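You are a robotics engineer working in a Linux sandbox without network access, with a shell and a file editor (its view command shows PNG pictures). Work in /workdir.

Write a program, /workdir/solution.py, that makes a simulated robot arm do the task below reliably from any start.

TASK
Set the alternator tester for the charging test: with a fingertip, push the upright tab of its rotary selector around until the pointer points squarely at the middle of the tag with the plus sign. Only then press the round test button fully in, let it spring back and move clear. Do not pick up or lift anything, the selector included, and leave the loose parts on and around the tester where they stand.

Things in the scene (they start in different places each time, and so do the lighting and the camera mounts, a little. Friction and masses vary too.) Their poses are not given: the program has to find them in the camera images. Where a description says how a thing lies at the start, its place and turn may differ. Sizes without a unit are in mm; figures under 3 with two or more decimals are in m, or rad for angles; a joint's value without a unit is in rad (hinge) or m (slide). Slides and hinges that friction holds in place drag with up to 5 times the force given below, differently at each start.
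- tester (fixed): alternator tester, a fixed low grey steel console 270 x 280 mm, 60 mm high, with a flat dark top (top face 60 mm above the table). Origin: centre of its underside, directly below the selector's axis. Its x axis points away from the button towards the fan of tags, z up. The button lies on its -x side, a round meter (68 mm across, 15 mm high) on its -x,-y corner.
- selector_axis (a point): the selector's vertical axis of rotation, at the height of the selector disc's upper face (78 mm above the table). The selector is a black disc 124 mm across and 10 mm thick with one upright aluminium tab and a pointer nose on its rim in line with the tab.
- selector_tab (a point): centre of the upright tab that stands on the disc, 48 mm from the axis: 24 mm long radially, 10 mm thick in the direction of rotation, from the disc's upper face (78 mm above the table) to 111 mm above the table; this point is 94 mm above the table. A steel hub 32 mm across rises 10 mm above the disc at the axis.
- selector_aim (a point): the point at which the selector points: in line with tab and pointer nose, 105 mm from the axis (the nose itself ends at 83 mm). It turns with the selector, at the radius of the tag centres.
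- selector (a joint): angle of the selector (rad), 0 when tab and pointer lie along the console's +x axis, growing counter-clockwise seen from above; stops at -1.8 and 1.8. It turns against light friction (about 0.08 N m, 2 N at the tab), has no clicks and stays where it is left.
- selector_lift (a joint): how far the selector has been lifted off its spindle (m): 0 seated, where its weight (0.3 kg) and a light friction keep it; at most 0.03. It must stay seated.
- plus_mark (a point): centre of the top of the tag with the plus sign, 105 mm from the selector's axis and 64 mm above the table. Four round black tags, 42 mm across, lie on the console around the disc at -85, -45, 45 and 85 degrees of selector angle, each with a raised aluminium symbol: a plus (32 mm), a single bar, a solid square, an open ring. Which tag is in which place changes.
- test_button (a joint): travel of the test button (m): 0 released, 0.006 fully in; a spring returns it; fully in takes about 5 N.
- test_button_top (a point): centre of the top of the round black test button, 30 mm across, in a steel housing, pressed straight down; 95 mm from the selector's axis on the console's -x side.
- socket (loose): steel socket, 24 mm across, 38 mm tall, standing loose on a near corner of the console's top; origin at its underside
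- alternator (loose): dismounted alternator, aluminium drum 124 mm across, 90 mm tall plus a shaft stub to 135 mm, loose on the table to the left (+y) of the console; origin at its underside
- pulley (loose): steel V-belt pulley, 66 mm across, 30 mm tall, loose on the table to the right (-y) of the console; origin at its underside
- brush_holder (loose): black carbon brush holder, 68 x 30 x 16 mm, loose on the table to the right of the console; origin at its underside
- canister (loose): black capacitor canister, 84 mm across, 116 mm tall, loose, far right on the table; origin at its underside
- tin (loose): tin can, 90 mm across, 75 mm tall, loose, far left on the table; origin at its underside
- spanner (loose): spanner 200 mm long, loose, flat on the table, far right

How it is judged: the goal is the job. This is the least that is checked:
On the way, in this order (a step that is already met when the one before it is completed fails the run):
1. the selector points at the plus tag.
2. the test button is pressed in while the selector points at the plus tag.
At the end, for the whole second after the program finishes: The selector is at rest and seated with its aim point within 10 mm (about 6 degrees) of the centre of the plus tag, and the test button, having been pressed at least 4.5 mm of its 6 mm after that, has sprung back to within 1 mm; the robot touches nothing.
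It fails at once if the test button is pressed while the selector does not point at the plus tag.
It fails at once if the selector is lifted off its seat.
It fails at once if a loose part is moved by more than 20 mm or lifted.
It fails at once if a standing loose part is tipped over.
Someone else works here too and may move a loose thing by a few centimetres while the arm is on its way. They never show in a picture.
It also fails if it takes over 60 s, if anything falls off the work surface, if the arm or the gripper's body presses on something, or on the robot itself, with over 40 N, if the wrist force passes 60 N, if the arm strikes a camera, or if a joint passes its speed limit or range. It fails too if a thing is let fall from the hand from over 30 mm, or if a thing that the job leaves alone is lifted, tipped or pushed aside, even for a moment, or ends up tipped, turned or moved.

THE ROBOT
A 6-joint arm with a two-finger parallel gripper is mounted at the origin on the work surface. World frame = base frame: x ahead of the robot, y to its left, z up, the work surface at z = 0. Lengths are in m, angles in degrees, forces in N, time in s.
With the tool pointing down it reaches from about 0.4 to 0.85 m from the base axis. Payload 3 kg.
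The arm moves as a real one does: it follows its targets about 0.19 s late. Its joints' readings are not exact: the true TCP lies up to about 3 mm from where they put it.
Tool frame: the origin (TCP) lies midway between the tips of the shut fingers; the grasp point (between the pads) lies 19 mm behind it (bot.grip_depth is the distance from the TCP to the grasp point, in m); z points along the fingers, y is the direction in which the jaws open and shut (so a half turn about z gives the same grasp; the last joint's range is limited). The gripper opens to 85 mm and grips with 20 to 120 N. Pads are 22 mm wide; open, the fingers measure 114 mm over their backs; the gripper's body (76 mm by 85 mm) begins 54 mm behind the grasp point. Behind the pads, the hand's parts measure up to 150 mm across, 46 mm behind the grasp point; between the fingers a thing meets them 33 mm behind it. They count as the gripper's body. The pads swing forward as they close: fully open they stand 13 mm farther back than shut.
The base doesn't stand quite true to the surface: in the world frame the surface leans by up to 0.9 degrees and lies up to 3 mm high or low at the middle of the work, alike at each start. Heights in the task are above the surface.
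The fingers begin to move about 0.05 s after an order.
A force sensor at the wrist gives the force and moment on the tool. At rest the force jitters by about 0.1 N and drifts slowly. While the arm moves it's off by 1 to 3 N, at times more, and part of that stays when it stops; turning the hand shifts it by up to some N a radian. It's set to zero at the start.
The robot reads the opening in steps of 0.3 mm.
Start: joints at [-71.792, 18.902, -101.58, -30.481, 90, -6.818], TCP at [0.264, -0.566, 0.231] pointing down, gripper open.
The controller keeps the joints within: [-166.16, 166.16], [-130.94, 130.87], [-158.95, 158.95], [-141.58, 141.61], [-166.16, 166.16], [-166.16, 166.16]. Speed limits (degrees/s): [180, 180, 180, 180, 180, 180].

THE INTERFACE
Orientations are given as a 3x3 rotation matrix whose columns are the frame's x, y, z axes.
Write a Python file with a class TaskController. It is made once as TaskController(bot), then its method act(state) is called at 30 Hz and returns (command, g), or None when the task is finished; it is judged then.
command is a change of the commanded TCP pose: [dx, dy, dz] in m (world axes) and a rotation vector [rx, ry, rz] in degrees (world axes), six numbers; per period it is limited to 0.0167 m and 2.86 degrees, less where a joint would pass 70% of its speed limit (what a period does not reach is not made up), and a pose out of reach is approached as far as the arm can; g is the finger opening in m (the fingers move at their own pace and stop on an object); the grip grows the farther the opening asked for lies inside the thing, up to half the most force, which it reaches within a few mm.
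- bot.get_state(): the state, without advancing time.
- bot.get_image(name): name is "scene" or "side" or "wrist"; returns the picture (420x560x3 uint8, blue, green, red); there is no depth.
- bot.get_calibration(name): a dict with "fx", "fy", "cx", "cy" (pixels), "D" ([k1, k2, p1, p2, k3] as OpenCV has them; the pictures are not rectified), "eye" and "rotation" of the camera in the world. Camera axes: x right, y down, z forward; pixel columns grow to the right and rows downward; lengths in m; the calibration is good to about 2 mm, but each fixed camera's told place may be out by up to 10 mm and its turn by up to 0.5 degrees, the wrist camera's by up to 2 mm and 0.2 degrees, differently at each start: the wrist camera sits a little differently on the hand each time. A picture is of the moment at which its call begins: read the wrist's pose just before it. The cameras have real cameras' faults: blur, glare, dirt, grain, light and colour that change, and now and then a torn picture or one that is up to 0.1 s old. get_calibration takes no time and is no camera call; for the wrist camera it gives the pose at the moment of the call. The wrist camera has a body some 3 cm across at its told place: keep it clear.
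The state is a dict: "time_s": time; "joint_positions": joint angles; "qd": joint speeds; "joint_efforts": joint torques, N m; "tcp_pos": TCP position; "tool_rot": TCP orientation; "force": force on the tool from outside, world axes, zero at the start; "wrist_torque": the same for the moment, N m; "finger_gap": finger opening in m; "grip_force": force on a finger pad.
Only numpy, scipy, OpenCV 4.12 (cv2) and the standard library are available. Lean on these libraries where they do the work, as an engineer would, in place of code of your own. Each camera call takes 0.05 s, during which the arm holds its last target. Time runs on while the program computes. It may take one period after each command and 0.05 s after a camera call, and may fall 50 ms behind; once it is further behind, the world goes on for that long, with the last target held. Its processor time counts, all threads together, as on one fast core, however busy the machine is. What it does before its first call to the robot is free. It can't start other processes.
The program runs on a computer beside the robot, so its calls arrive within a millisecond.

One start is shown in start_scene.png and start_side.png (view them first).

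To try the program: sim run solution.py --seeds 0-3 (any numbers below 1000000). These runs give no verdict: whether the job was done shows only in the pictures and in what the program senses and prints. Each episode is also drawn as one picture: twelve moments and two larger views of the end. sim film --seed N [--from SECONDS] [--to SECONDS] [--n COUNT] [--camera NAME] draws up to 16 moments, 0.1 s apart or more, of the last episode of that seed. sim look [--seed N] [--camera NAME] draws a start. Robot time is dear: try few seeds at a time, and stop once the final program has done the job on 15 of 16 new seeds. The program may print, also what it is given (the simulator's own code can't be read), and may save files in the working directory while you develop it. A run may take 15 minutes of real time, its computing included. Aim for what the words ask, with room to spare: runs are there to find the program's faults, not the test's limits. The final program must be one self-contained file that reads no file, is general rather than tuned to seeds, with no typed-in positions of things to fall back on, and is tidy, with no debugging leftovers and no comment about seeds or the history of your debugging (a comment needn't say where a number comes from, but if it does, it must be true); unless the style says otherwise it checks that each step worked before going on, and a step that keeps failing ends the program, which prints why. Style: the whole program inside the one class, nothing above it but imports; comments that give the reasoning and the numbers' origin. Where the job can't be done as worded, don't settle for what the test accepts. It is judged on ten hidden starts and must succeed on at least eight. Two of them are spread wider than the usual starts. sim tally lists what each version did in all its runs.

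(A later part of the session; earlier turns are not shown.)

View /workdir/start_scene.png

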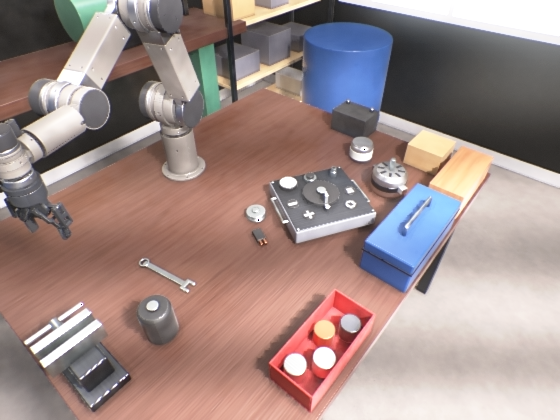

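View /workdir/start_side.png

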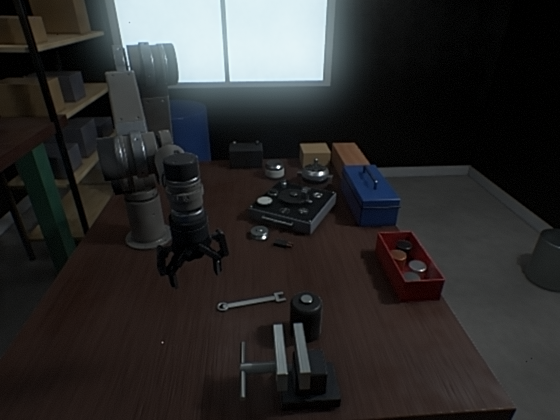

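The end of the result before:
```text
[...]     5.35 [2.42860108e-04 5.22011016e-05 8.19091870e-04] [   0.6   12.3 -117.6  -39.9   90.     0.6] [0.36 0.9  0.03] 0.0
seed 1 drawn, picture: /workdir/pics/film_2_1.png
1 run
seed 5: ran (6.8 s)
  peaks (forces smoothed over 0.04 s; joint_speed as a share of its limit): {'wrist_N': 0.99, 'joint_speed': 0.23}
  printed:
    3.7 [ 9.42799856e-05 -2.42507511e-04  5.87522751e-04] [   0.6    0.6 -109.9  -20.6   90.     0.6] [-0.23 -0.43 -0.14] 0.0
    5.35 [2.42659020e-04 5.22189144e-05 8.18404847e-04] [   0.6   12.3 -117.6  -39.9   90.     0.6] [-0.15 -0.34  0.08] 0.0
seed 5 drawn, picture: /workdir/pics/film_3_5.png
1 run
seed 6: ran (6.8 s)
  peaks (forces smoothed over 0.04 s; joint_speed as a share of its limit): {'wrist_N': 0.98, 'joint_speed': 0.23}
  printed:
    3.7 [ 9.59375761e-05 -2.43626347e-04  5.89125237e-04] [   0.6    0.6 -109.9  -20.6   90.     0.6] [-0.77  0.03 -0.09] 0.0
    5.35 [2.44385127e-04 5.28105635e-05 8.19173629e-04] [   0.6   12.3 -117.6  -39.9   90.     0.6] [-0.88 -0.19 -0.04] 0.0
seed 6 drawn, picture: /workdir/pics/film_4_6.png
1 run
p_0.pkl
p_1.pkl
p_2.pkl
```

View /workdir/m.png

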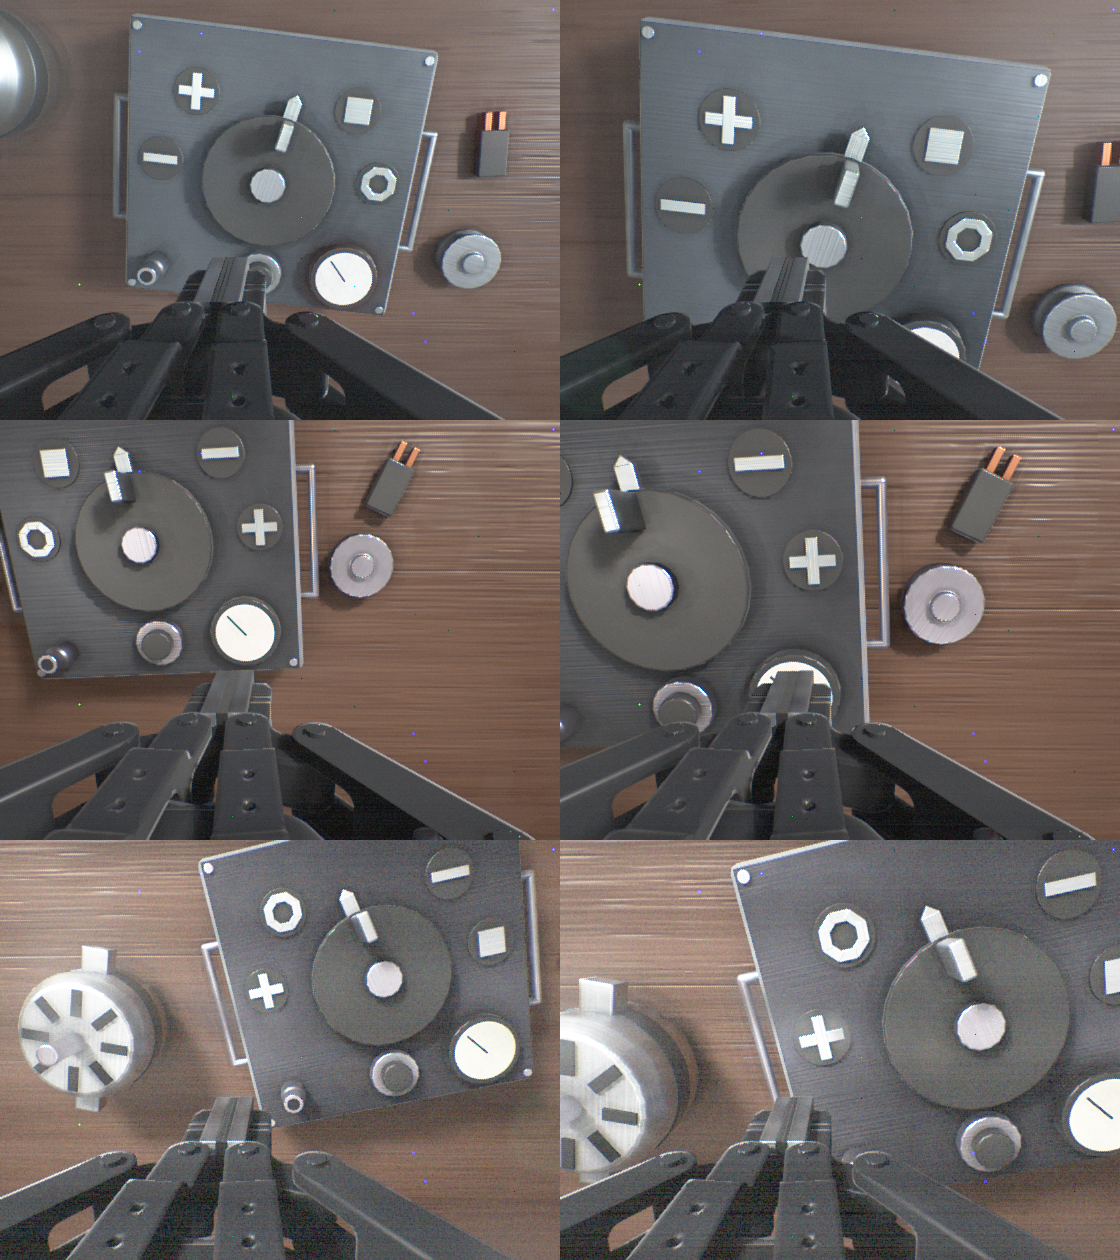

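```bash
cd /workdir; cat > u.py <<'E'
import pickle,cv2,numpy as np
def proj(c,P):
    q=(P-c['eye'])@c['rotation']; x=q[...,0]/q[...,2]; y=q[...,1]/q[...,2]; k1,k2,p1,p2,k3=c['D']; r=x*x+y*y; f=1+r*(k1+r*(k2+r*k3))
    return np.stack([c['fx']*(x*f+2*p1*x*y+p2*(r+2*x*x))+c['cx'],c['fy']*(y*f+p1*(r+2*y*y)+2*p2*x*y)+c['cy']],-1).astype(np.float32)
def rect(c,im,cx,cy,z,half,res,yaw=0):
    a=np.arange(-half,half+1e-9,res); V,U=np.meshgrid(-a,-a)
    P=np.stack([cx+U*np.cos(yaw)-V*np.sin(yaw),cy+U*np.sin(yaw)+V*np.cos(yaw),z+0*U],-1)
    return cv2.remap(im,proj(c,P),None,cv2.INTER_CUBIC)
E
python3 -c "
from u import *
rows=[]
for i in range(3):
    r=pickle.load(open(f'data/p_{i}.pkl','rb')); rows.append(np.hstack([rect(r[k][1],r[k][2],0.6,0.1,0.065,0.3,0.00125) for k in (0,3,4,7)]))
cv2.imwrite('m.png',np.vstack(rows))"
```

View /workdir/m.png

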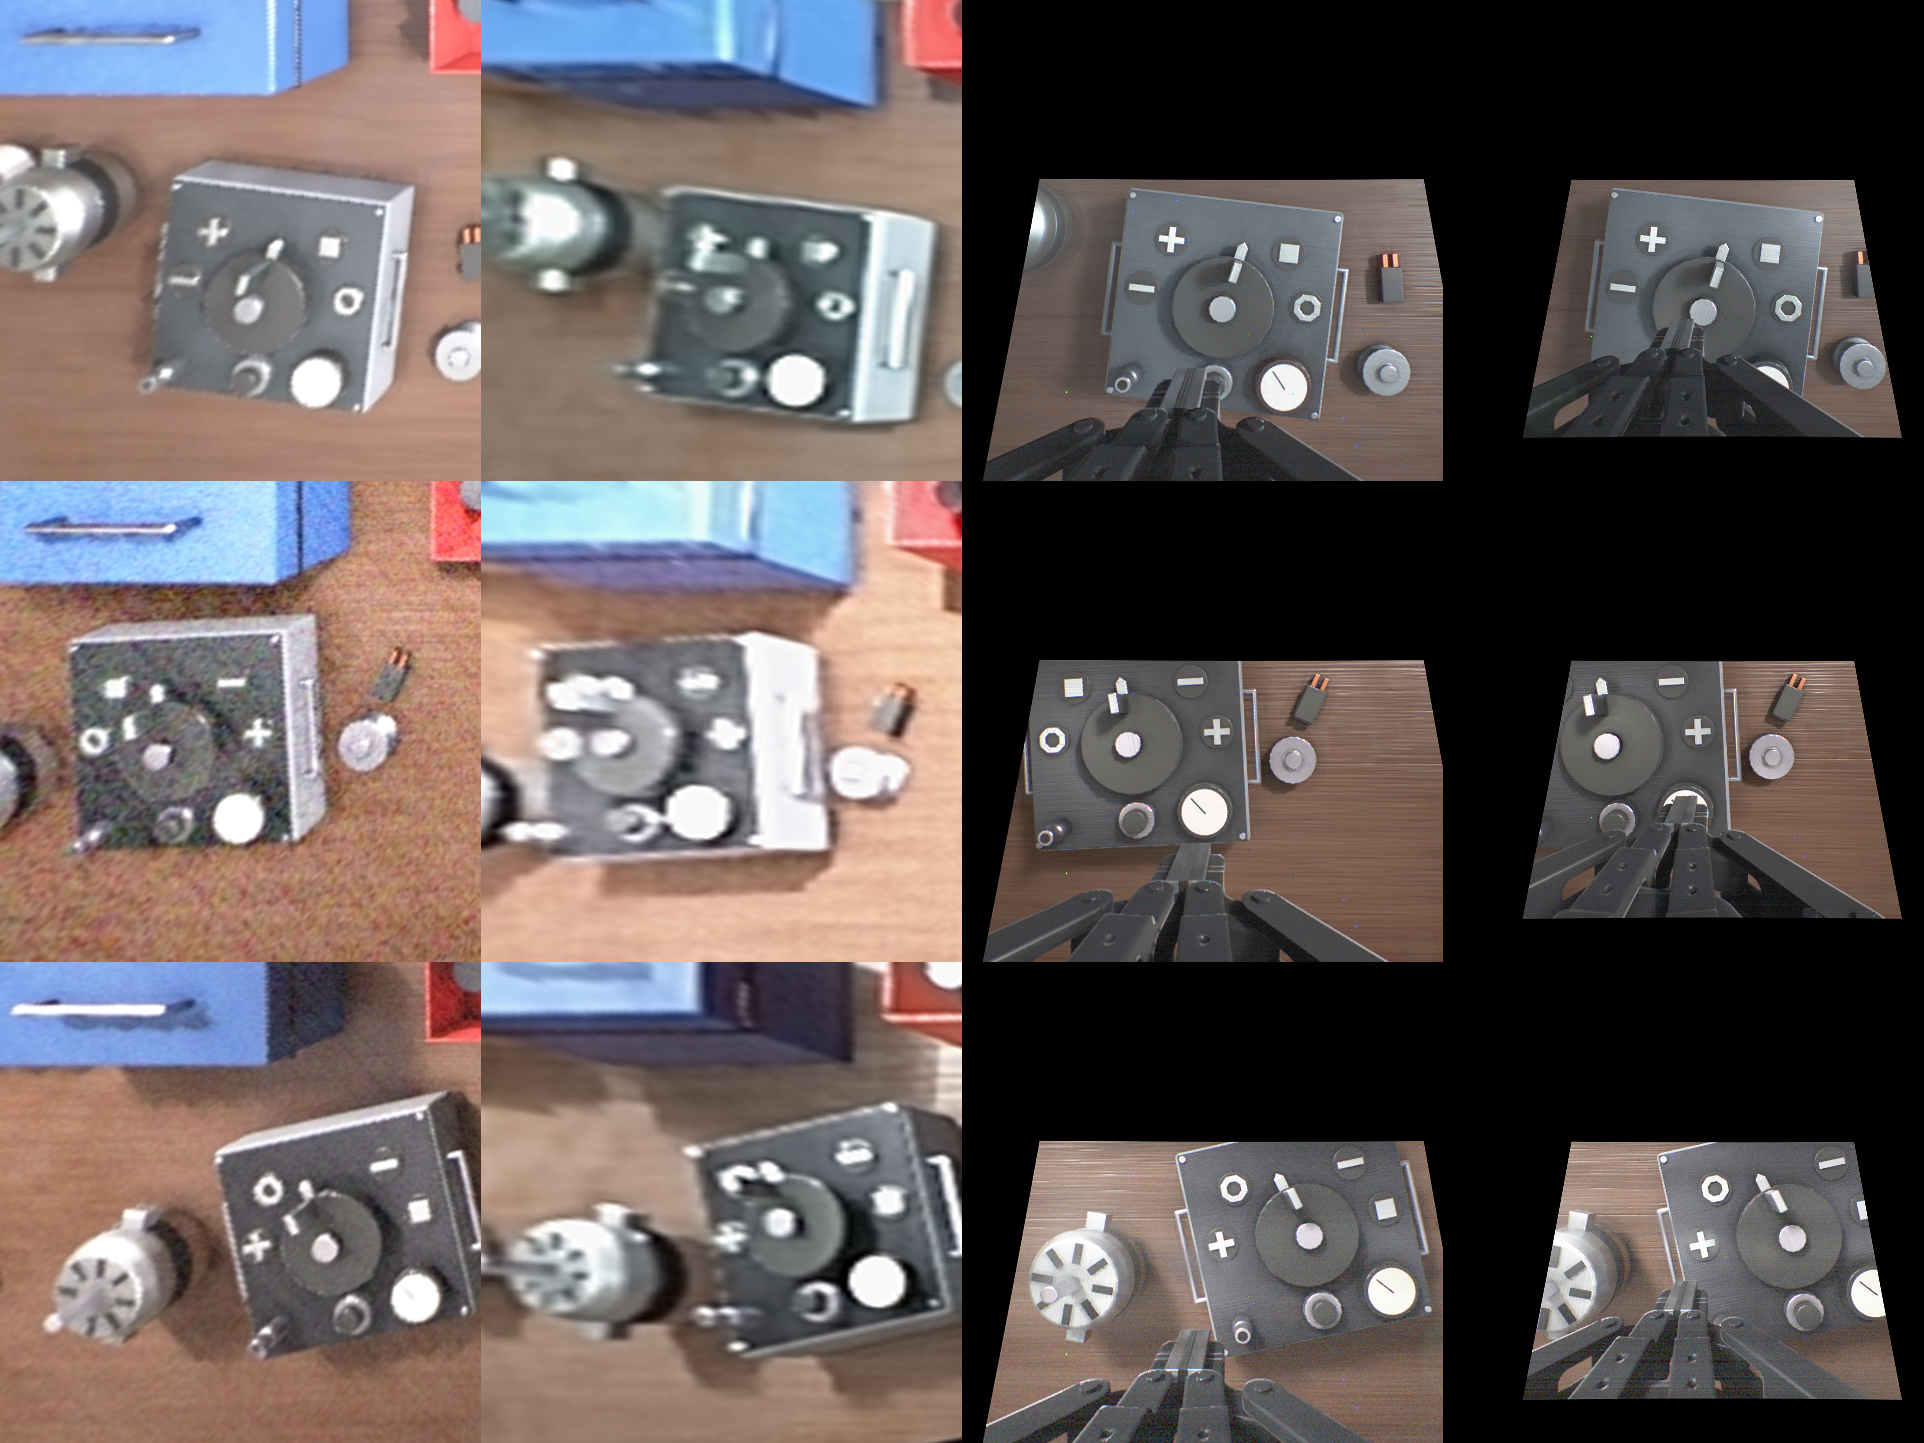

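```bash
cd /workdir; cat > g.py <<'E'
from u import *
from scipy.optimize import least_squares
# hand-picked seeds for the tag centres (pixels), refined by centroid; then triangulate features between the two views
D={1:dict(a=[(220,33),(259,107),(54,43),(37,119)]),2:{}}
r=pickle.load(open('data/p_2.pkl','rb'))
def cen(im,p,rad):
    g=cv2.cvtColor(im,6).astype(float); Y,X=np.mgrid[:420,:560]
    for _ in range(3):
        m=(X-p[0])**2+(Y-p[1])**2<rad**2; lo,hi=np.percentile(g[m],[10,92]); w=np.clip((g-lo)/(hi-lo)*2-.5,0,1)*m; p=((w*X).sum()/w.sum(),(w*Y).sum()/w.sum())
    return p
g=lambda k:np.mean([r[k+i][2] for i in range(3)],0).astype(np.uint8)
A,B=g(4),g(7); ca,cb=r[4][1],r[7][1]
for n,pa,pb,ra,rb in [('ring',(282,72),(283,96),23,30),('plus',(266,150),(262,200),21,27),('bar',(450,34),(510,44),23,32),('hub',(384,139),(421,186),24,32),('btn',(395,234),(429,302),27,36)]:
    a=cen(A,pa,ra); b=cen(B,pb,rb)
    s=least_squares(lambda P:np.r_[proj(ca,P).astype(float)-a,proj(cb,P).astype(float)-b],[.6,.1,.07],diff_step=1e-3); print(n,s.x.round(4),s.fun.round(2))
    if n=='hub': H=s.x
    if n=='ring': Rg=s.x
yaw=np.arctan2(*(Rg-H)[1::-1])-np.pi/4
o=rect(ca,A,H[0],H[1],0.066,0.15,0.00025,yaw)
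for k in range(0,1201,40):
    o[k,::4]=(0,255,255); o[::4,k]=(0,255,255)
cv2.imwrite('m.png',o)
r=pickle.load(open('data/p_1.pkl','rb')); 
cv2.imwrite('m2.png',np.hstack([cv2.resize(g(7)[:, :280],None,fx=3,fy=3,interpolation=2),cv2.resize(B[:,280:],None,fx=3,fy=3,interpolation=2)]))
E
python3 g.py
```

View /workdir/m.png

View /workdir/m2.png

```text
ring [0.6176 0.0606 0.0648] [ 0.12 -0.   -0.09  0.  ]
plus [0.5475 0.0763 0.0655] [ 0.  0. -0. -0.]
bar [ 0.6487 -0.0832  0.0695] [ 0.02 -0.13 -0.02  0.1 ]
hub [ 0.5609 -0.0273  0.0904] [ 0.1  -0.08 -0.08  0.06]
btn [ 0.4716 -0.0457  0.0713] [ 0.22 -0.11 -0.17  0.08]
```

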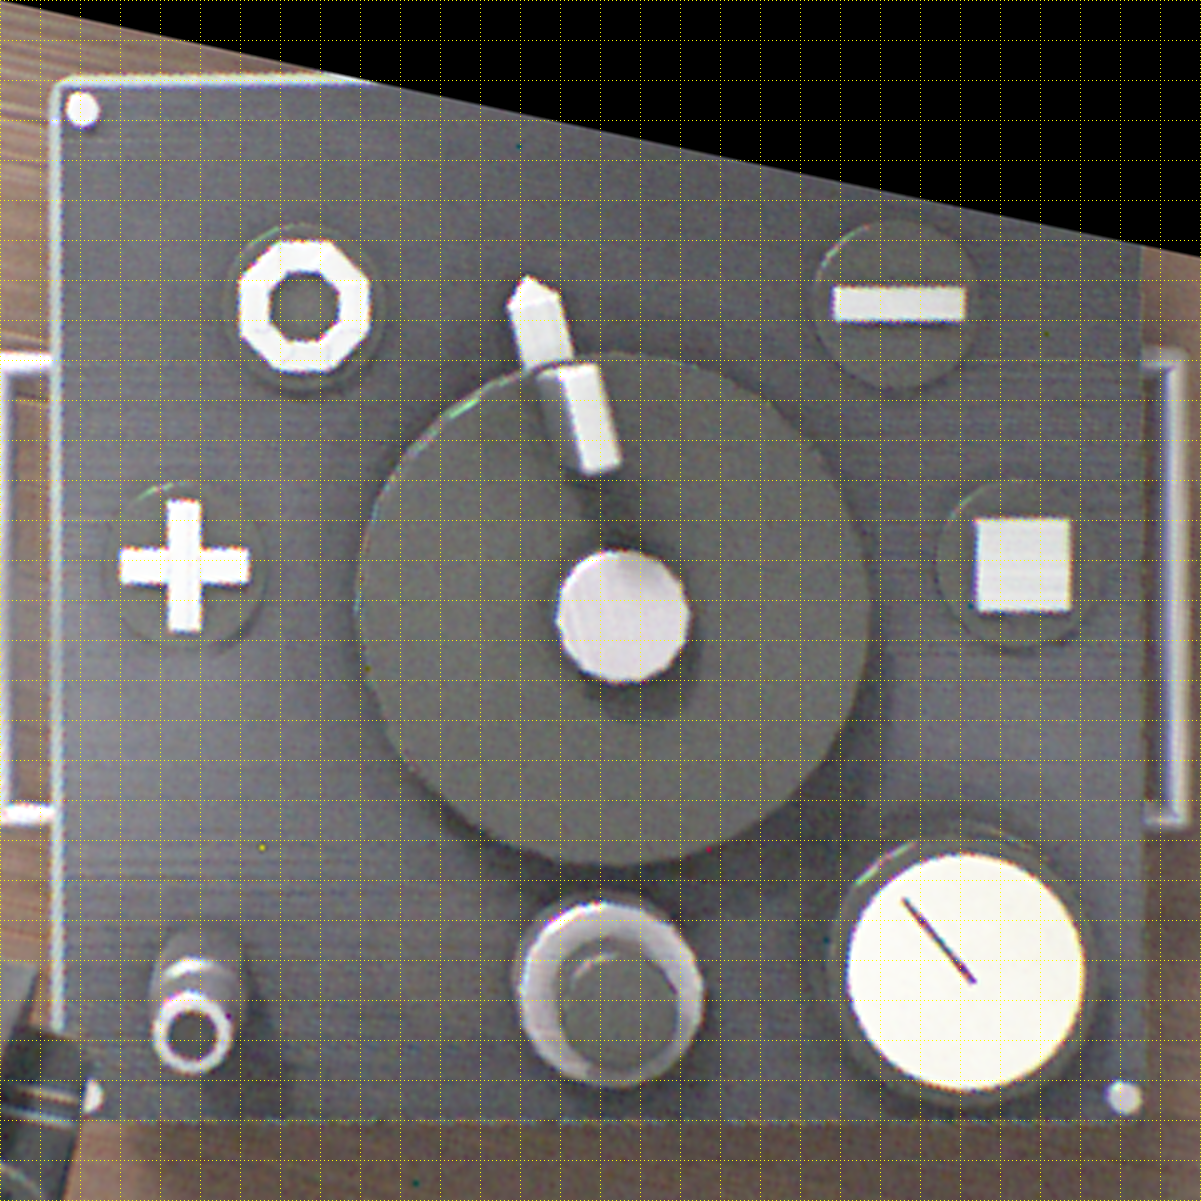

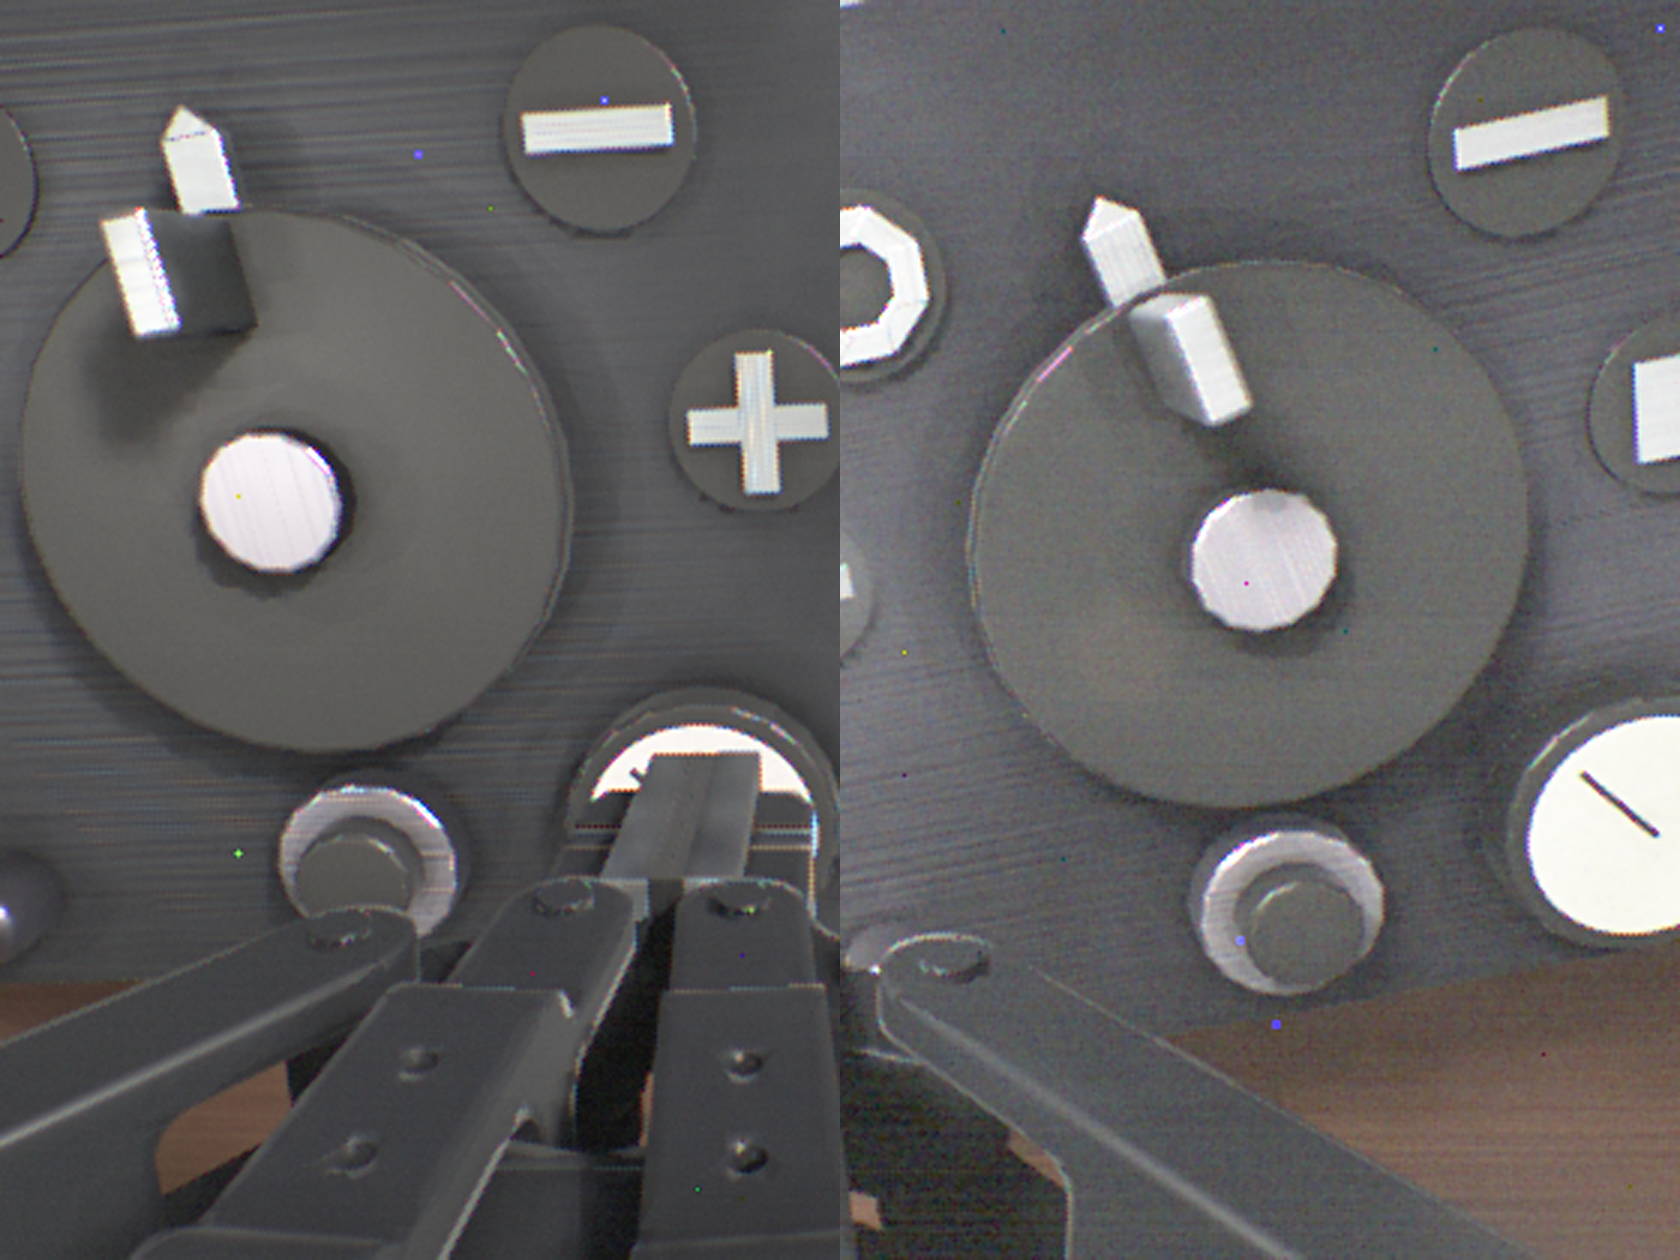

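```bash
cd /workdir; cat > solution.py <<'E'
import cv2
import numpy as np
from scipy.optimize import least_squares, linear_sum_assignment
from scipy.spatial.transform import Rotation


class TaskController:
    """Turns the tester's selector to the plus tag, then presses the test button.

    1. A fixed camera finds the console roughly.
    2. The wrist camera fits the console's pose to the hub and the four tag
       symbols, tells which tag is the plus, and reads the pointer's angle.
    3. The shut fingers push the tab round, stop short, and close the rest of
       the gap in small steps that the wrist camera measures.
    4. Once a look from above confirms the pointer, the button is pressed down
       to its stop by feel, released, and the hand moves clear.

    A console pose is [x, y, z, yaw] of its origin in the world. Lengths are in
    m and angles in rad. The job is a generator that yields one command a period.
    """

    class Failure(Exception):
        """A step did not work; the text says why."""

    DT = 1 / 30
    DEG = np.pi / 180

    # Console geometry from the task text (heights above the table).
    TAG_ANGLES = np.radians([-85.0, -45.0, 45.0, 85.0])
    TAG_RADIUS = 0.105
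    HUB_Z = 0.088
    TAB_TOP_Z = 0.111
    SELECTOR_STOP = 1.8
    BUTTON_X = -0.095
    BUTTON_TRAVEL = 0.006
    # Console geometry measured in wrist pictures.
    SYMBOL_Z = 0.066
    NOSE_Z = 0.076
    METER_XY = (-0.089, -0.086)
    BUTTON_Z = 0.083
    SYMBOLS = ("plus", "bar", "square", "ring")

    # The 22 mm wide pads, centred 50 mm out, cover the tab (36 to 60 mm out).
    PUSH_RADIUS = 0.050
    # The tips stay 12 mm above the disc and overlap the tab by 21 mm.
    PUSH_Z = 0.090
    # Half the tab (5 mm) plus a finger's greatest thickness, (114 - 85) / 2 mm.
    # The tip is thinner than that, so the tab lags the plan and never leads it.
    PUSH_OFFSET = 0.0195
    # Room to leave beside the tab when going down or up: 8 mm at PUSH_RADIUS.
    PUSH_CLEARANCE = 0.16
    # The tips clear the tab, the tallest thing on the console, by 29 mm.
    TRAVEL_Z = 0.140
    # Tip heights for looking: the whole console in view, and hub and tags only.
    FAR_Z = 0.320
    NEAR_Z = 0.220
    # 1.5 degrees is under 3 mm at the tag, against the 10 mm allowed.
    AIM_TOLERANCE = 1.5 * DEG
    # The tab drags with 10 N at most, and the button needs about 5 N.
    PUSH_FORCE_LIMIT = 25.0
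    PRESS_FORCE = 11.0
    # Well above the 1 to 3 N that the sensor is off by while the arm moves.
    BUMP_FORCE = 8.0

    def __init__(self, bot):
        self.bot = bot
        self.state = bot.get_state()
        # Commands are increments, so the commanded pose is tracked here.
        self.pos = np.array(self.state["tcp_pos"], float)
        self.rot = np.array(self.state["tool_rot"], float)
        self.console = None
        self.tag_symbols = None
        self.job = self.run()

    def act(self, state):
        self.state = state
        command = next(self.job, None)
        # The fingers stay shut throughout: together they are the fingertip.
        return None if command is None else (command, 0.0)

    # ---------------------------------------------------------------- the job

    def run(self):
        try:
            yield from self.find_console()
            yield from self.set_selector()
            yield from self.press_button()
            yield from self.move_clear()
            print("Done: the selector points at the plus tag and the button was pressed.")
        except self.Failure as why:
            print(f"Stopped: {why}")
            yield from self.move_clear()

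    def find_console(self):
        """Sets self.console and self.tag_symbols."""
        for name in ("scene", "side", "scene"):
            # The search covers the arm's whole reach, at every yaw.
            score, guess = self.search_console(
                self.photo(name), [0.0, 0.0], 0.9, np.radians(np.arange(-180, 180, 5)))
            print('DBG coarse', name, score, guess, self.bot.get_state()['time_s'])
            try:
                yield from self.survey_console(guess)
                return
            except self.Failure as why:
                print(f"No console where the {name} camera suggested: {why}")
        raise self.Failure("the console was not found")

    def survey_console(self, guess):
        """Checks and refines a rough pose from a far and a near wrist picture."""
        # Rising first keeps the sweep across the table above everything on it.
        yield from self.move(np.r_[self.pos[:2], max(self.pos[2], 0.27)], self.rot)
        yield from self.move(*self.hand_pose(guess, 0.0, [-0.02, 0.0, self.FAR_Z]), speed=0.3)
        far = self.photo("wrist")
        score, pose = self.search_console(
            far, guess[:2], 0.22, guess[3] + np.radians(np.arange(-20, 21, 2)))
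        symbols = self.read_symbols(far, pose)
        pose = self.fit_console([far], pose, symbols, loose=True)
        print('DBG far', score, pose, symbols)

        yield from self.move(*self.hand_pose(pose, 0.0, [-0.01, 0.0, self.NEAR_Z]))
        near = self.photo("wrist")
        if self.read_symbols(near, pose).index("plus") != symbols.index("plus"):
            raise self.Failure("two looks disagree on which tag is the plus")
        self.console = self.fit_console([far, near], pose, symbols, loose=True)
        self.tag_symbols = symbols
        print('DBG near', self.console)

    def set_selector(self):
        """Pushes the tab until a look with the hand clear confirms the aim."""
        goal = self.TAG_ANGLES[self.tag_symbols.index("plus")]
        angle = yield from self.inspect_pointer(0.0)
        for _ in range(3):
            if abs(goal - angle) < self.AIM_TOLERANCE:
                break
            try:
                yield from self.push_tab(angle, goal)
            except self.Failure as why:
                print(f"Push broken off: {why}")
            angle = yield from self.inspect_pointer(goal)
        miss = (angle - goal) / self.DEG
        if abs(goal - angle) >= self.AIM_TOLERANCE:
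            raise self.Failure(f"the pointer is still {miss:+.1f} degrees off the plus tag")
        print(f"Pointer is {miss:+.1f} degrees from the middle of the plus tag.")

    def inspect_pointer(self, heading):
        """Reads the selector's angle from above, with the hand facing `heading`."""
        # The camera sits 18 mm to the hand's right, so the first stand puts it
        # over the line of that heading. The others dodge glare or lens dirt.
        for stand in ([-0.01, 0.018], [-0.02, -0.02], [0.0, 0.05]):
            yield from self.move(*self.hand_pose(self.console, heading, [*stand, self.NEAR_Z]))
            try:
                return self.read_pointer()
            except self.Failure as why:
                print(f"Looking again: {why}")
        raise self.Failure("the pointer cannot be read")

    def push_tab(self, angle, goal):
        """One push: down behind the tab, round to the goal, back off and up."""
        way = np.sign(goal - angle)

        def behind_tab(at, z=self.PUSH_Z):
            # The hand turns with the selector, so the finger's back lies flat on
            # the tab without rubbing, and the camera looks down on the nose.
            return self.hand_pose(self.console, at, [self.PUSH_RADIUS, -way * self.PUSH_OFFSET, z])

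        def sweep(start, end, speed, limit=None):
            seconds = max(0.3, abs(end - start) / speed)
            yield from self.follow(lambda u: behind_tab(start + u * (end - start)), seconds, limit)

        at = angle - way * self.PUSH_CLEARANCE
        yield from self.move(*behind_tab(at, self.TRAVEL_Z))
        try:
            yield from self.move(*behind_tab(at), speed=0.04, limit=self.BUMP_FORCE)
        except self.Failure:
            yield from self.move(*behind_tab(at, self.TRAVEL_Z))
            raise

        try:
            # A push cannot be taken back, so the long one ends 5 degrees short
            # (4 mm at the tab: more than the arm's error) and each later step
            # takes a little less than what the camera says is left.
            step = abs(goal - at) - 5 * self.DEG
            for _ in range(8):
                start, at = at, at + way * step
                yield from sweep(start, at, 30 * self.DEG, self.PUSH_FORCE_LIMIT)
                left = way * (goal - self.read_pointer())
                print('DBG push', round(self.state['time_s'],2), at / self.DEG, left / self.DEG, self.state['force'].round(1))
                if left < 0.4 * self.DEG:
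                    break
                if left > 25 * self.DEG:
                    raise self.Failure("the tab is not following the finger")
                step = min(left - 0.1 * self.DEG, 0.75 * left + 0.7 * self.DEG)
        finally:
            # Rising while still pressed to the tab could drag the selector off
            # its seat, so the finger first backs away from wherever it is.
            at = self.hand_heading()
            yield from sweep(at, at - way * self.PUSH_CLEARANCE, 25 * self.DEG)
            yield from self.move(*behind_tab(at - way * self.PUSH_CLEARANCE, self.TRAVEL_Z))

    def press_button(self):
        """Presses the button to its stop by feel and lets it come back."""
        def over_button(z):
            return self.hand_pose(self.console, 0.0, [self.BUTTON_X, 0.0, z])

        yield from self.move(*over_button(self.TRAVEL_Z + 0.02))
        yield from self.move(*over_button(self.BUTTON_Z + 0.008), speed=0.06, limit=self.BUMP_FORCE)
        zero = self.state["force"][2]
        log = []
        while self.state["force"][2] - zero < self.PRESS_FORCE and self.pos[2] > 0.06:
            yield self.command(self.pos - [0, 0, 0.005 * self.DT], self.rot)
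            log.append((self.pos[2]-self.console[2], self.state["tcp_pos"][2]-self.console[2], self.state["force"][2] - zero))
        for i in range(120):
            yield self.command(self.pos + [0, 0, 0.005 * self.DT*(i>10)], self.rot)
            log.append((self.pos[2]-self.console[2], self.state["tcp_pos"][2]-self.console[2], self.state["force"][2] - zero))
        print('DBG', ' '.join('%.1f/%.1f/%.1f' % (a*1e3, b*1e3, c) for a, b, c in log[::2]))

    def move_clear(self):
        yield from self.move(np.r_[self.pos[:2], max(self.pos[2], self.NEAR_Z)], self.rot)

    # ----------------------------------------------------------------- motion

    @staticmethod
    def turn(yaw):
        return Rotation.from_euler("z", yaw).as_matrix()

    def hand_pose(self, console, heading, point):
        """Tool pointing down at `point`, given in console axes turned by `heading`.

        The tool's x axis, the side that carries the camera, faces that heading.
        """
        axes = self.turn(console[3] + heading)
        return console[:3] + axes @ point, axes @ np.diag([1.0, -1.0, -1.0])

    def hand_heading(self):
        """The commanded heading of the hand relative to the console."""
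        x_axis = self.turn(-self.console[3]) @ self.rot[:, 0]
        return np.arctan2(x_axis[1], x_axis[0])

    def command(self, pos, rot):
        twist = Rotation.from_matrix(rot @ self.rot.T).as_rotvec(degrees=True)
        step = np.r_[pos - self.pos, twist]
        self.pos, self.rot = pos, rot
        return step

    def follow(self, path, seconds, limit=None):
        """Runs along path(0..1) with an eased start and end, then comes to rest.

        With `limit`, a change of force beyond it halts the arm and fails the step.
        """
        zero = self.state["force"]
        count = int(np.ceil(seconds / self.DT))
        # The arm trails by 0.19 s: wait at least that long, and 1 s at most.
        for i in range(1, count + 31):
            u = min(i / count, 1.0)
            yield self.command(*path(u * u * (3 - 2 * u)))
            force = np.linalg.norm(self.state["force"] - zero)
            if limit is not None and force > limit:
                yield self.command(self.state["tcp_pos"], self.state["tool_rot"])
                raise self.Failure(f"unexpected force of {force:.0f} N")
            if i > count + 6 and np.abs(self.state["qd"]).max() < 0.5:
                return

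    def move(self, pos, rot, speed=0.15, limit=None):
        """Straight move through free space, checked on arrival."""
        for _ in range(2):
            pos0, rot0 = self.pos, self.rot
            twist = Rotation.from_matrix(rot @ rot0.T).as_rotvec()
            # Easing peaks at 1.5 times the mean rate: 50 deg/s stays under the
            # controller's 86 deg/s.
            seconds = max(0.2, np.linalg.norm(pos - pos0) / speed,
                          np.linalg.norm(twist) / (50 * self.DEG))
            yield from self.follow(
                lambda u: (pos0 + u * (pos - pos0), Rotation.from_rotvec(u * twist).as_matrix() @ rot0),
                seconds, limit)
            off = Rotation.from_matrix(rot @ self.state["tool_rot"].T).magnitude()
            if np.linalg.norm(self.state["tcp_pos"] - pos) < 0.003 and off < self.DEG:
                return
            # The controller dropped part of the motion: go on from where the arm is.
            self.pos, self.rot = self.state["tcp_pos"], self.state["tool_rot"]
        raise self.Failure(f"the arm cannot reach {np.round(pos, 3)}")

    # ----------------------------------------------------------------- vision

    def photo(self, name):
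        """Grey picture and calibration, arm at rest.

        The median of three pictures drops a torn or stale one and calms grain.
        """
        camera = self.bot.get_calibration(name)
        a, b, c = (cv2.cvtColor(self.bot.get_image(name), cv2.COLOR_BGR2GRAY) for _ in range(3))
        median = np.maximum(np.minimum(a, b), np.minimum(np.maximum(a, b), c))
        import pickle, os; pickle.dump((name, median, camera, self.console, self.tag_symbols), open('data/s_%04d.pkl' % len(os.listdir('data')), 'wb'))  # DBG
        return median.astype(np.float32), camera

    @staticmethod
    def intrinsics(camera):
        return np.array([[camera["fx"], 0, camera["cx"]], [0, camera["fy"], camera["cy"]], [0, 0, 1]])

    def project(self, camera, pose, points):
        """Pixels of points given in console axes."""
        world = pose[:3] + np.atleast_2d(points) @ self.turn(pose[3]).T
        local = (world - camera["eye"]) @ camera["rotation"]
        pixels, _ = cv2.projectPoints(local, np.zeros(3), np.zeros(3), self.intrinsics(camera), camera["D"])
        return pixels[:, 0]

    def top_view(self, photo, pose, centre, half, res):
        """The level plane through `centre` (console axes), as if seen from above.

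        Columns run along console x and rows along y, `res` apart, out to `half`.
        """
        image, camera = photo
        n = round(half / res)
        axes = self.turn(pose[3])
        corner = pose[:3] + axes @ (np.asarray(centre) - [n * res, n * res, 0])
        to_camera = camera["rotation"].T @ np.c_[axes[:, :2] * res, corner - camera["eye"]]
        maps = cv2.initUndistortRectifyMap(self.intrinsics(camera), camera["D"], np.linalg.inv(to_camera),
                                           np.eye(3), (2 * n + 1, 2 * n + 1), cv2.CV_32FC1)
        return cv2.remap(image, *maps, cv2.INTER_LINEAR, borderMode=cv2.BORDER_REPLICATE)

    @staticmethod
    def grid(half, res):
        n = round(half / res)
        return np.meshgrid(*[np.arange(-n, n + 1) * res] * 2)

    def tag_centre(self, slot):
        return self.turn(self.TAG_ANGLES[slot]) @ [self.TAG_RADIUS, 0.0, self.SYMBOL_Z]

    def search_console(self, photo, centre, half, yaws):
        """Rough pose: where five bright spots (tags and meter) lie in their pattern.

        Each spot is scored by its own correlation with a bright disc on a dark
        ground, so one glaring thing cannot pass for the whole pattern.
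        """
        res = 0.004
        frame = np.array([*centre, 0.0, 0.0])
        view = self.top_view((cv2.GaussianBlur(photo[0], None, 1.0), photo[1]), frame, [0, 0, 0.07], half, res)

        def spot_scores(radius, ground):
            disc = cv2.GaussianBlur((np.hypot(*self.grid(ground, res)) < radius).astype(np.float32), None, 1.0)
            size, pad = disc.shape, len(disc) // 2
            disc -= disc.mean()
            # The floor under the variance keeps blank areas from scoring.
            variance = cv2.blur(view * view, size) - cv2.blur(view, size) ** 2
            return cv2.filter2D(view, -1, disc) / (np.linalg.norm(disc) * size[0] * np.sqrt(variance + 25.0))

        # Spreading each peak by a cell allows for the yaw step and for parallax.
        tags, meter = (cv2.dilate(spot_scores(*size), np.ones((3, 3))) for size in ((0.014, 0.024), (0.029, 0.040)))
        spots = [(tags, self.tag_centre(slot)) for slot in range(4)] + [(meter, [*self.METER_XY, 0.0])]
        best = (-np.inf, None)
        for yaw in yaws:
            total = np.zeros_like(view)
            for scores, point in spots:
                dx, dy, _ = np.rint(self.turn(yaw) @ point / res).astype(int)
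                total += np.roll(scores, (-dy, -dx), (0, 1))
            _, score, _, cell = cv2.minMaxLoc(total)
            if score > best[0]:
                best = (score, np.r_[centre + (np.array(cell) - len(view) // 2) * res, 0.0, yaw])
        return best[0] / len(spots), best[1]

    def match_mark(self, photo, pose, centre, kind):
        """Best match of a bright mark near `centre`: its score and console-axes place."""
        res, reach = 0.0005, 0.012
        half = 0.020
        x, y = np.abs(self.grid(half, res))
        r = np.hypot(x, y)
        # Sizes are from the task (plus, hub) or were measured in wrist pictures.
        # The symbols stand square to the console, whichever place they are in.
        bar = (x <= 0.004) & (y <= 0.016)
        shape = {"plus": bar | bar.T, "bar": bar, "square": np.maximum(x, y) <= 0.0115,
                 "ring": (r > 0.0085) & (r < 0.017), "hub": r <= 0.016}[kind]
        template = cv2.GaussianBlur(shape.astype(np.float32), None, 1.5)
        view = self.top_view(photo, pose, centre, half + reach, res)
        _, score, _, cell = cv2.minMaxLoc(cv2.matchTemplate(view, template, cv2.TM_CCOEFF_NORMED))
        return score, centre + np.r_[np.array(cell) * res - reach, 0.0]

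    def read_symbols(self, photo, pose):
        """The symbol in each of the four places; each symbol occurs once."""
        scores = np.array([[self.match_mark(photo, pose, self.tag_centre(slot), kind)[0]
                            for kind in self.SYMBOLS] for slot in range(4)])
        _, kinds = linear_sum_assignment(scores, maximize=True)
        plus = list(kinds).index(0)
        print('DBG sym', scores[range(4), kinds].round(2), scores[plus].round(2), scores[:, 0].round(2))
        # The plus must fit its tag better than any other symbol does, and better
        # than it fits any other tag.
        rival = max(scores[plus, 1:].max(), np.delete(scores[:, 0], plus).max())
        if scores[plus, 0] < max(0.6, rival + 0.03):
            raise self.Failure("no tag clearly shows a plus")
        return [self.SYMBOLS[kind] for kind in kinds]

    def fit_console(self, photos, pose, symbols, loose):
        """Fits the console's pose to the hub and symbols that are in plain view.

        With `loose` the starting pose is only a guess. Otherwise its height and
        yaw are trusted, and one mark is enough to take out the camera's shift.
        """
        marks = [(self.tag_centre(slot), kind) for slot, kind in enumerate(symbols)]
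        marks.append((np.array([0.0, 0.0, self.HUB_Z]), "hub"))
        seen = []
        for photo in photos:
            camera = photo[1]
            for centre, kind in marks:
                # The shut fingers reach up to row 250 of the wrist picture.
                outline = self.project(camera, pose, centre + 0.016 * np.r_[np.eye(3)[:2], -np.eye(3)[:2]])
                if outline.min() < 0 or np.any(outline.max(axis=0) > [560, 250]):
                    continue
                score, place = self.match_mark(photo, pose, centre, kind)
                if score > 0.65:
                    seen.append((camera, centre, self.project(camera, pose, place)[0]))
        if len(seen) < (4 if loose else 1):
            raise self.Failure("too few of the console's marks are in view")

        # How far each pose number may move for the cost of one pixel of misfit.
        slack = np.array([0.1, 0.1, 0.01, 1.0] if loose else [0.02, 0.02, 0.001, 0.005])

        def misfit(trial):
            pixels = [self.project(camera, trial, centre)[0] - pixel for camera, centre, pixel in seen]
            return np.concatenate(pixels + [(trial - pose) / slack])

        fit = least_squares(misfit, pose, loss="soft_l1", x_scale=[1, 1, 3, 10])
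        print('DBG fit', len(seen), np.abs(fit.fun[:-4]).max().round(2), ((fit.x - pose) * [1e3, 1e3, 1e3, 57.3]).round(2))
        if np.median(np.abs(fit.fun[:-4])) > 2.0:
            raise self.Failure("the marks do not lie as the console's do")
        return fit.x

    def read_pointer(self):
        """The selector's angle, measured against the tags in the same picture."""
        photo = self.photo("wrist")
        pose = self.fit_console([photo], self.console, self.tag_symbols, loose=False)
        res, half = 0.0005, 0.09

        def scores(view, angles, radii, half_widths):
            """Correlation, at each angle, with a bright radial strip on a dark ground."""
            along, across = (a.ravel() for a in np.meshgrid(radii, np.arange(-22, 23) * res))
            strip = np.clip((np.interp(along, radii, half_widths) - np.abs(across)) / 0.001 + 0.5, 0, 1)
            strip -= strip.mean()
            points = (np.exp(1j * angles)[:, None] * (along + 1j * across) + half * (1 + 1j)) / res
            seen = cv2.remap(view, points.real.astype(np.float32), points.imag.astype(np.float32), cv2.INTER_LINEAR)
            seen -= seen.mean(axis=1, keepdims=True)
            return seen @ strip / (np.linalg.norm(strip) * np.linalg.norm(seen, axis=1) + 1e-6)

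        # The nose is 12 mm wide and tapers over its last 7 mm.
        radii = np.arange(0.065, 0.0825, 0.001)
        nose = (radii, np.interp(radii, [0.076, 0.083], [0.006, 0.0]))
        radii = np.arange(0.038, 0.0585, 0.002)
        tab = (radii, np.full(len(radii), 0.005))
        nose_view, tab_view = (self.top_view(photo, pose, [0, 0, z], half, res) for z in (self.NOSE_Z, self.TAB_TOP_Z))

        # Nose and tab together pick the place. The nose alone gives the fine
        # reading: it is flat, far from the axis and clear of the finger.
        angles = np.arange(-self.SELECTOR_STOP, self.SELECTOR_STOP + self.DEG, self.DEG)
        rough = angles[np.argmax(scores(nose_view, angles, *nose) + 0.5 * scores(tab_view, angles, *tab))]
        angles = rough + np.radians(np.arange(-3, 3, 0.05))
        fine = scores(nose_view, angles, *nose)
        print('DBG ptr', round(rough / self.DEG, 2), round(angles[fine.argmax()] / self.DEG, 2), fine.max().round(2), 'tab', round(angles[scores(tab_view, angles, *tab).argmax()] / self.DEG, 2), scores(tab_view, angles, *tab).max().round(2))
        if fine.max() < 0.6:
            raise self.Failure("the pointer's nose is not clear in the picture")
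        return angles[fine.argmax()]
E
cat > off.py <<'E'
from u import *
import solution,time,glob
np.set_printoptions(precision=4,suppress=True)
T=solution.TaskController; t=T.__new__(T)
for i in range(3):
    r=pickle.load(open(f'data/p_{i}.pkl','rb')); ph=lambda k:(cv2.cvtColor(r[k][2],6).astype(np.float32),r[k][1])
    for k in (3,0):
        t0=time.time(); s,g=t.search_console(ph(k),[0,0.],0.9,np.radians(np.arange(-180,180,5))); print(r[k][0],s,g,time.time()-t0)
    s,p=t.search_console(ph(4),g[:2],0.22,g[3]+np.radians(np.arange(-20,21,2))); print(s,p)
    sy=t.read_symbols(ph(4),p); p=t.fit_console([ph(4)],p,sy,True); p=t.fit_console([ph(4),ph(7)],p,sy,True); print(sy,p)
    t.console=p; t.tag_symbols=sy
    for k in (4,7):
        t.photo=lambda n:ph(k); t0=time.time(); t.read_pointer(); print(time.time()-t0)
E
python3 off.py; for s in $(seq 10 39); do sim look --seed $s --camera scene >/dev/null; done; ls pics | wc -l
```

```text
side 0.7523517608642578 [ 0.52    0.056   0.     -0.1745] 0.039483070373535156
scene 0.842259693145752 [ 0.528   0.068   0.     -0.1745] 0.03282737731933594
0.7033477783203125 [ 0.516   0.072   0.     -0.1396]
DBG sym [0.94 0.98 0.97 0.97] [0.97 0.68 0.5  0.3 ] [0.36 0.52 0.97 0.68]
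DBG fit 5 0.49 [ 2.81  1.68 -2.06  1.12]
DBG fit 8 0.65 [-0.12 -0.07 -0.57  0.05]
['ring', 'square', 'plus', 'bar'] [ 0.5187  0.0736 -0.0026 -0.1192]
DBG fit 5 0.58 [0.04 0.11 0.19 0.01]
DBG ptr -11.13 -11.63 0.94 tab -11.03 0.94
0.01802968978881836
DBG fit 3 0.0 [0. 0. 0. 0.]
DBG ptr -12.13 -11.68 0.95 tab -11.13 0.92
0.011941194534301758
side 0.7211244106292725 [0.568  0.196  0.     0.0873] 0.031648874282836914
scene 0.8749414443969726 [0.576 0.176 0.    0.   ] 0.03145456314086914
0.7463489055633545 [0.572  0.18   0.     0.0349]
DBG sym [0.98 0.97 0.97 0.92] [0.98 0.68 0.52 0.23] [0.98 0.7  0.53 0.46]
DBG fit 5 1.84 [ 0.73  6.4  -7.09  0.91]
DBG fit 8 1.72 [-0.08 -0.06  1.81 -0.08]
['plus', 'bar', 'square', 'ring'] [ 0.5726  0.1863 -0.0053  0.0494]
DBG fit 5 0.92 [-0.09 -0.15 -0.45  0.02]
DBG ptr 7.87 7.57 0.94 tab 8.12 0.93
0.014725446701049805
DBG fit 3 0.88 [ 0.07  0.25  0.34 -0.06]
DBG ptr 7.87 7.52 0.98 tab 7.67 0.95
0.013117313385009766
side 0.8312326431274414 [ 0.568  -0.012   0.      0.1745] 0.03229212760925293
scene 0.8791776657104492 [ 0.56   -0.024   0.      0.1745] 0.031950950622558594
0.7532053470611573 [ 0.56   -0.028   0.      0.2094]
DBG sym [0.99 0.97 0.96 0.98] [0.98 0.7  0.5  0.28] [0.54 0.7  0.47 0.98]
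DBG fit 5 0.42 [0.69 0.25 0.53 0.22]
DBG fit 9 0.63 [-0.03 -0.05  0.17  0.03]
['square', 'bar', 'ring', 'plus'] [ 0.5607 -0.0278  0.0007  0.2137]
DBG fit 5 0.78 [-0.04  0.24  0.08  0.03]
DBG ptr 13.87 14.02 0.95 tab 14.62 0.93
0.013992786407470703
DBG fit 4 0.74 [-0.03 -0.1  -0.12 -0.04]
DBG ptr 13.87 14.22 0.96 tab 14.92 0.93
0.012395620346069336
40
```

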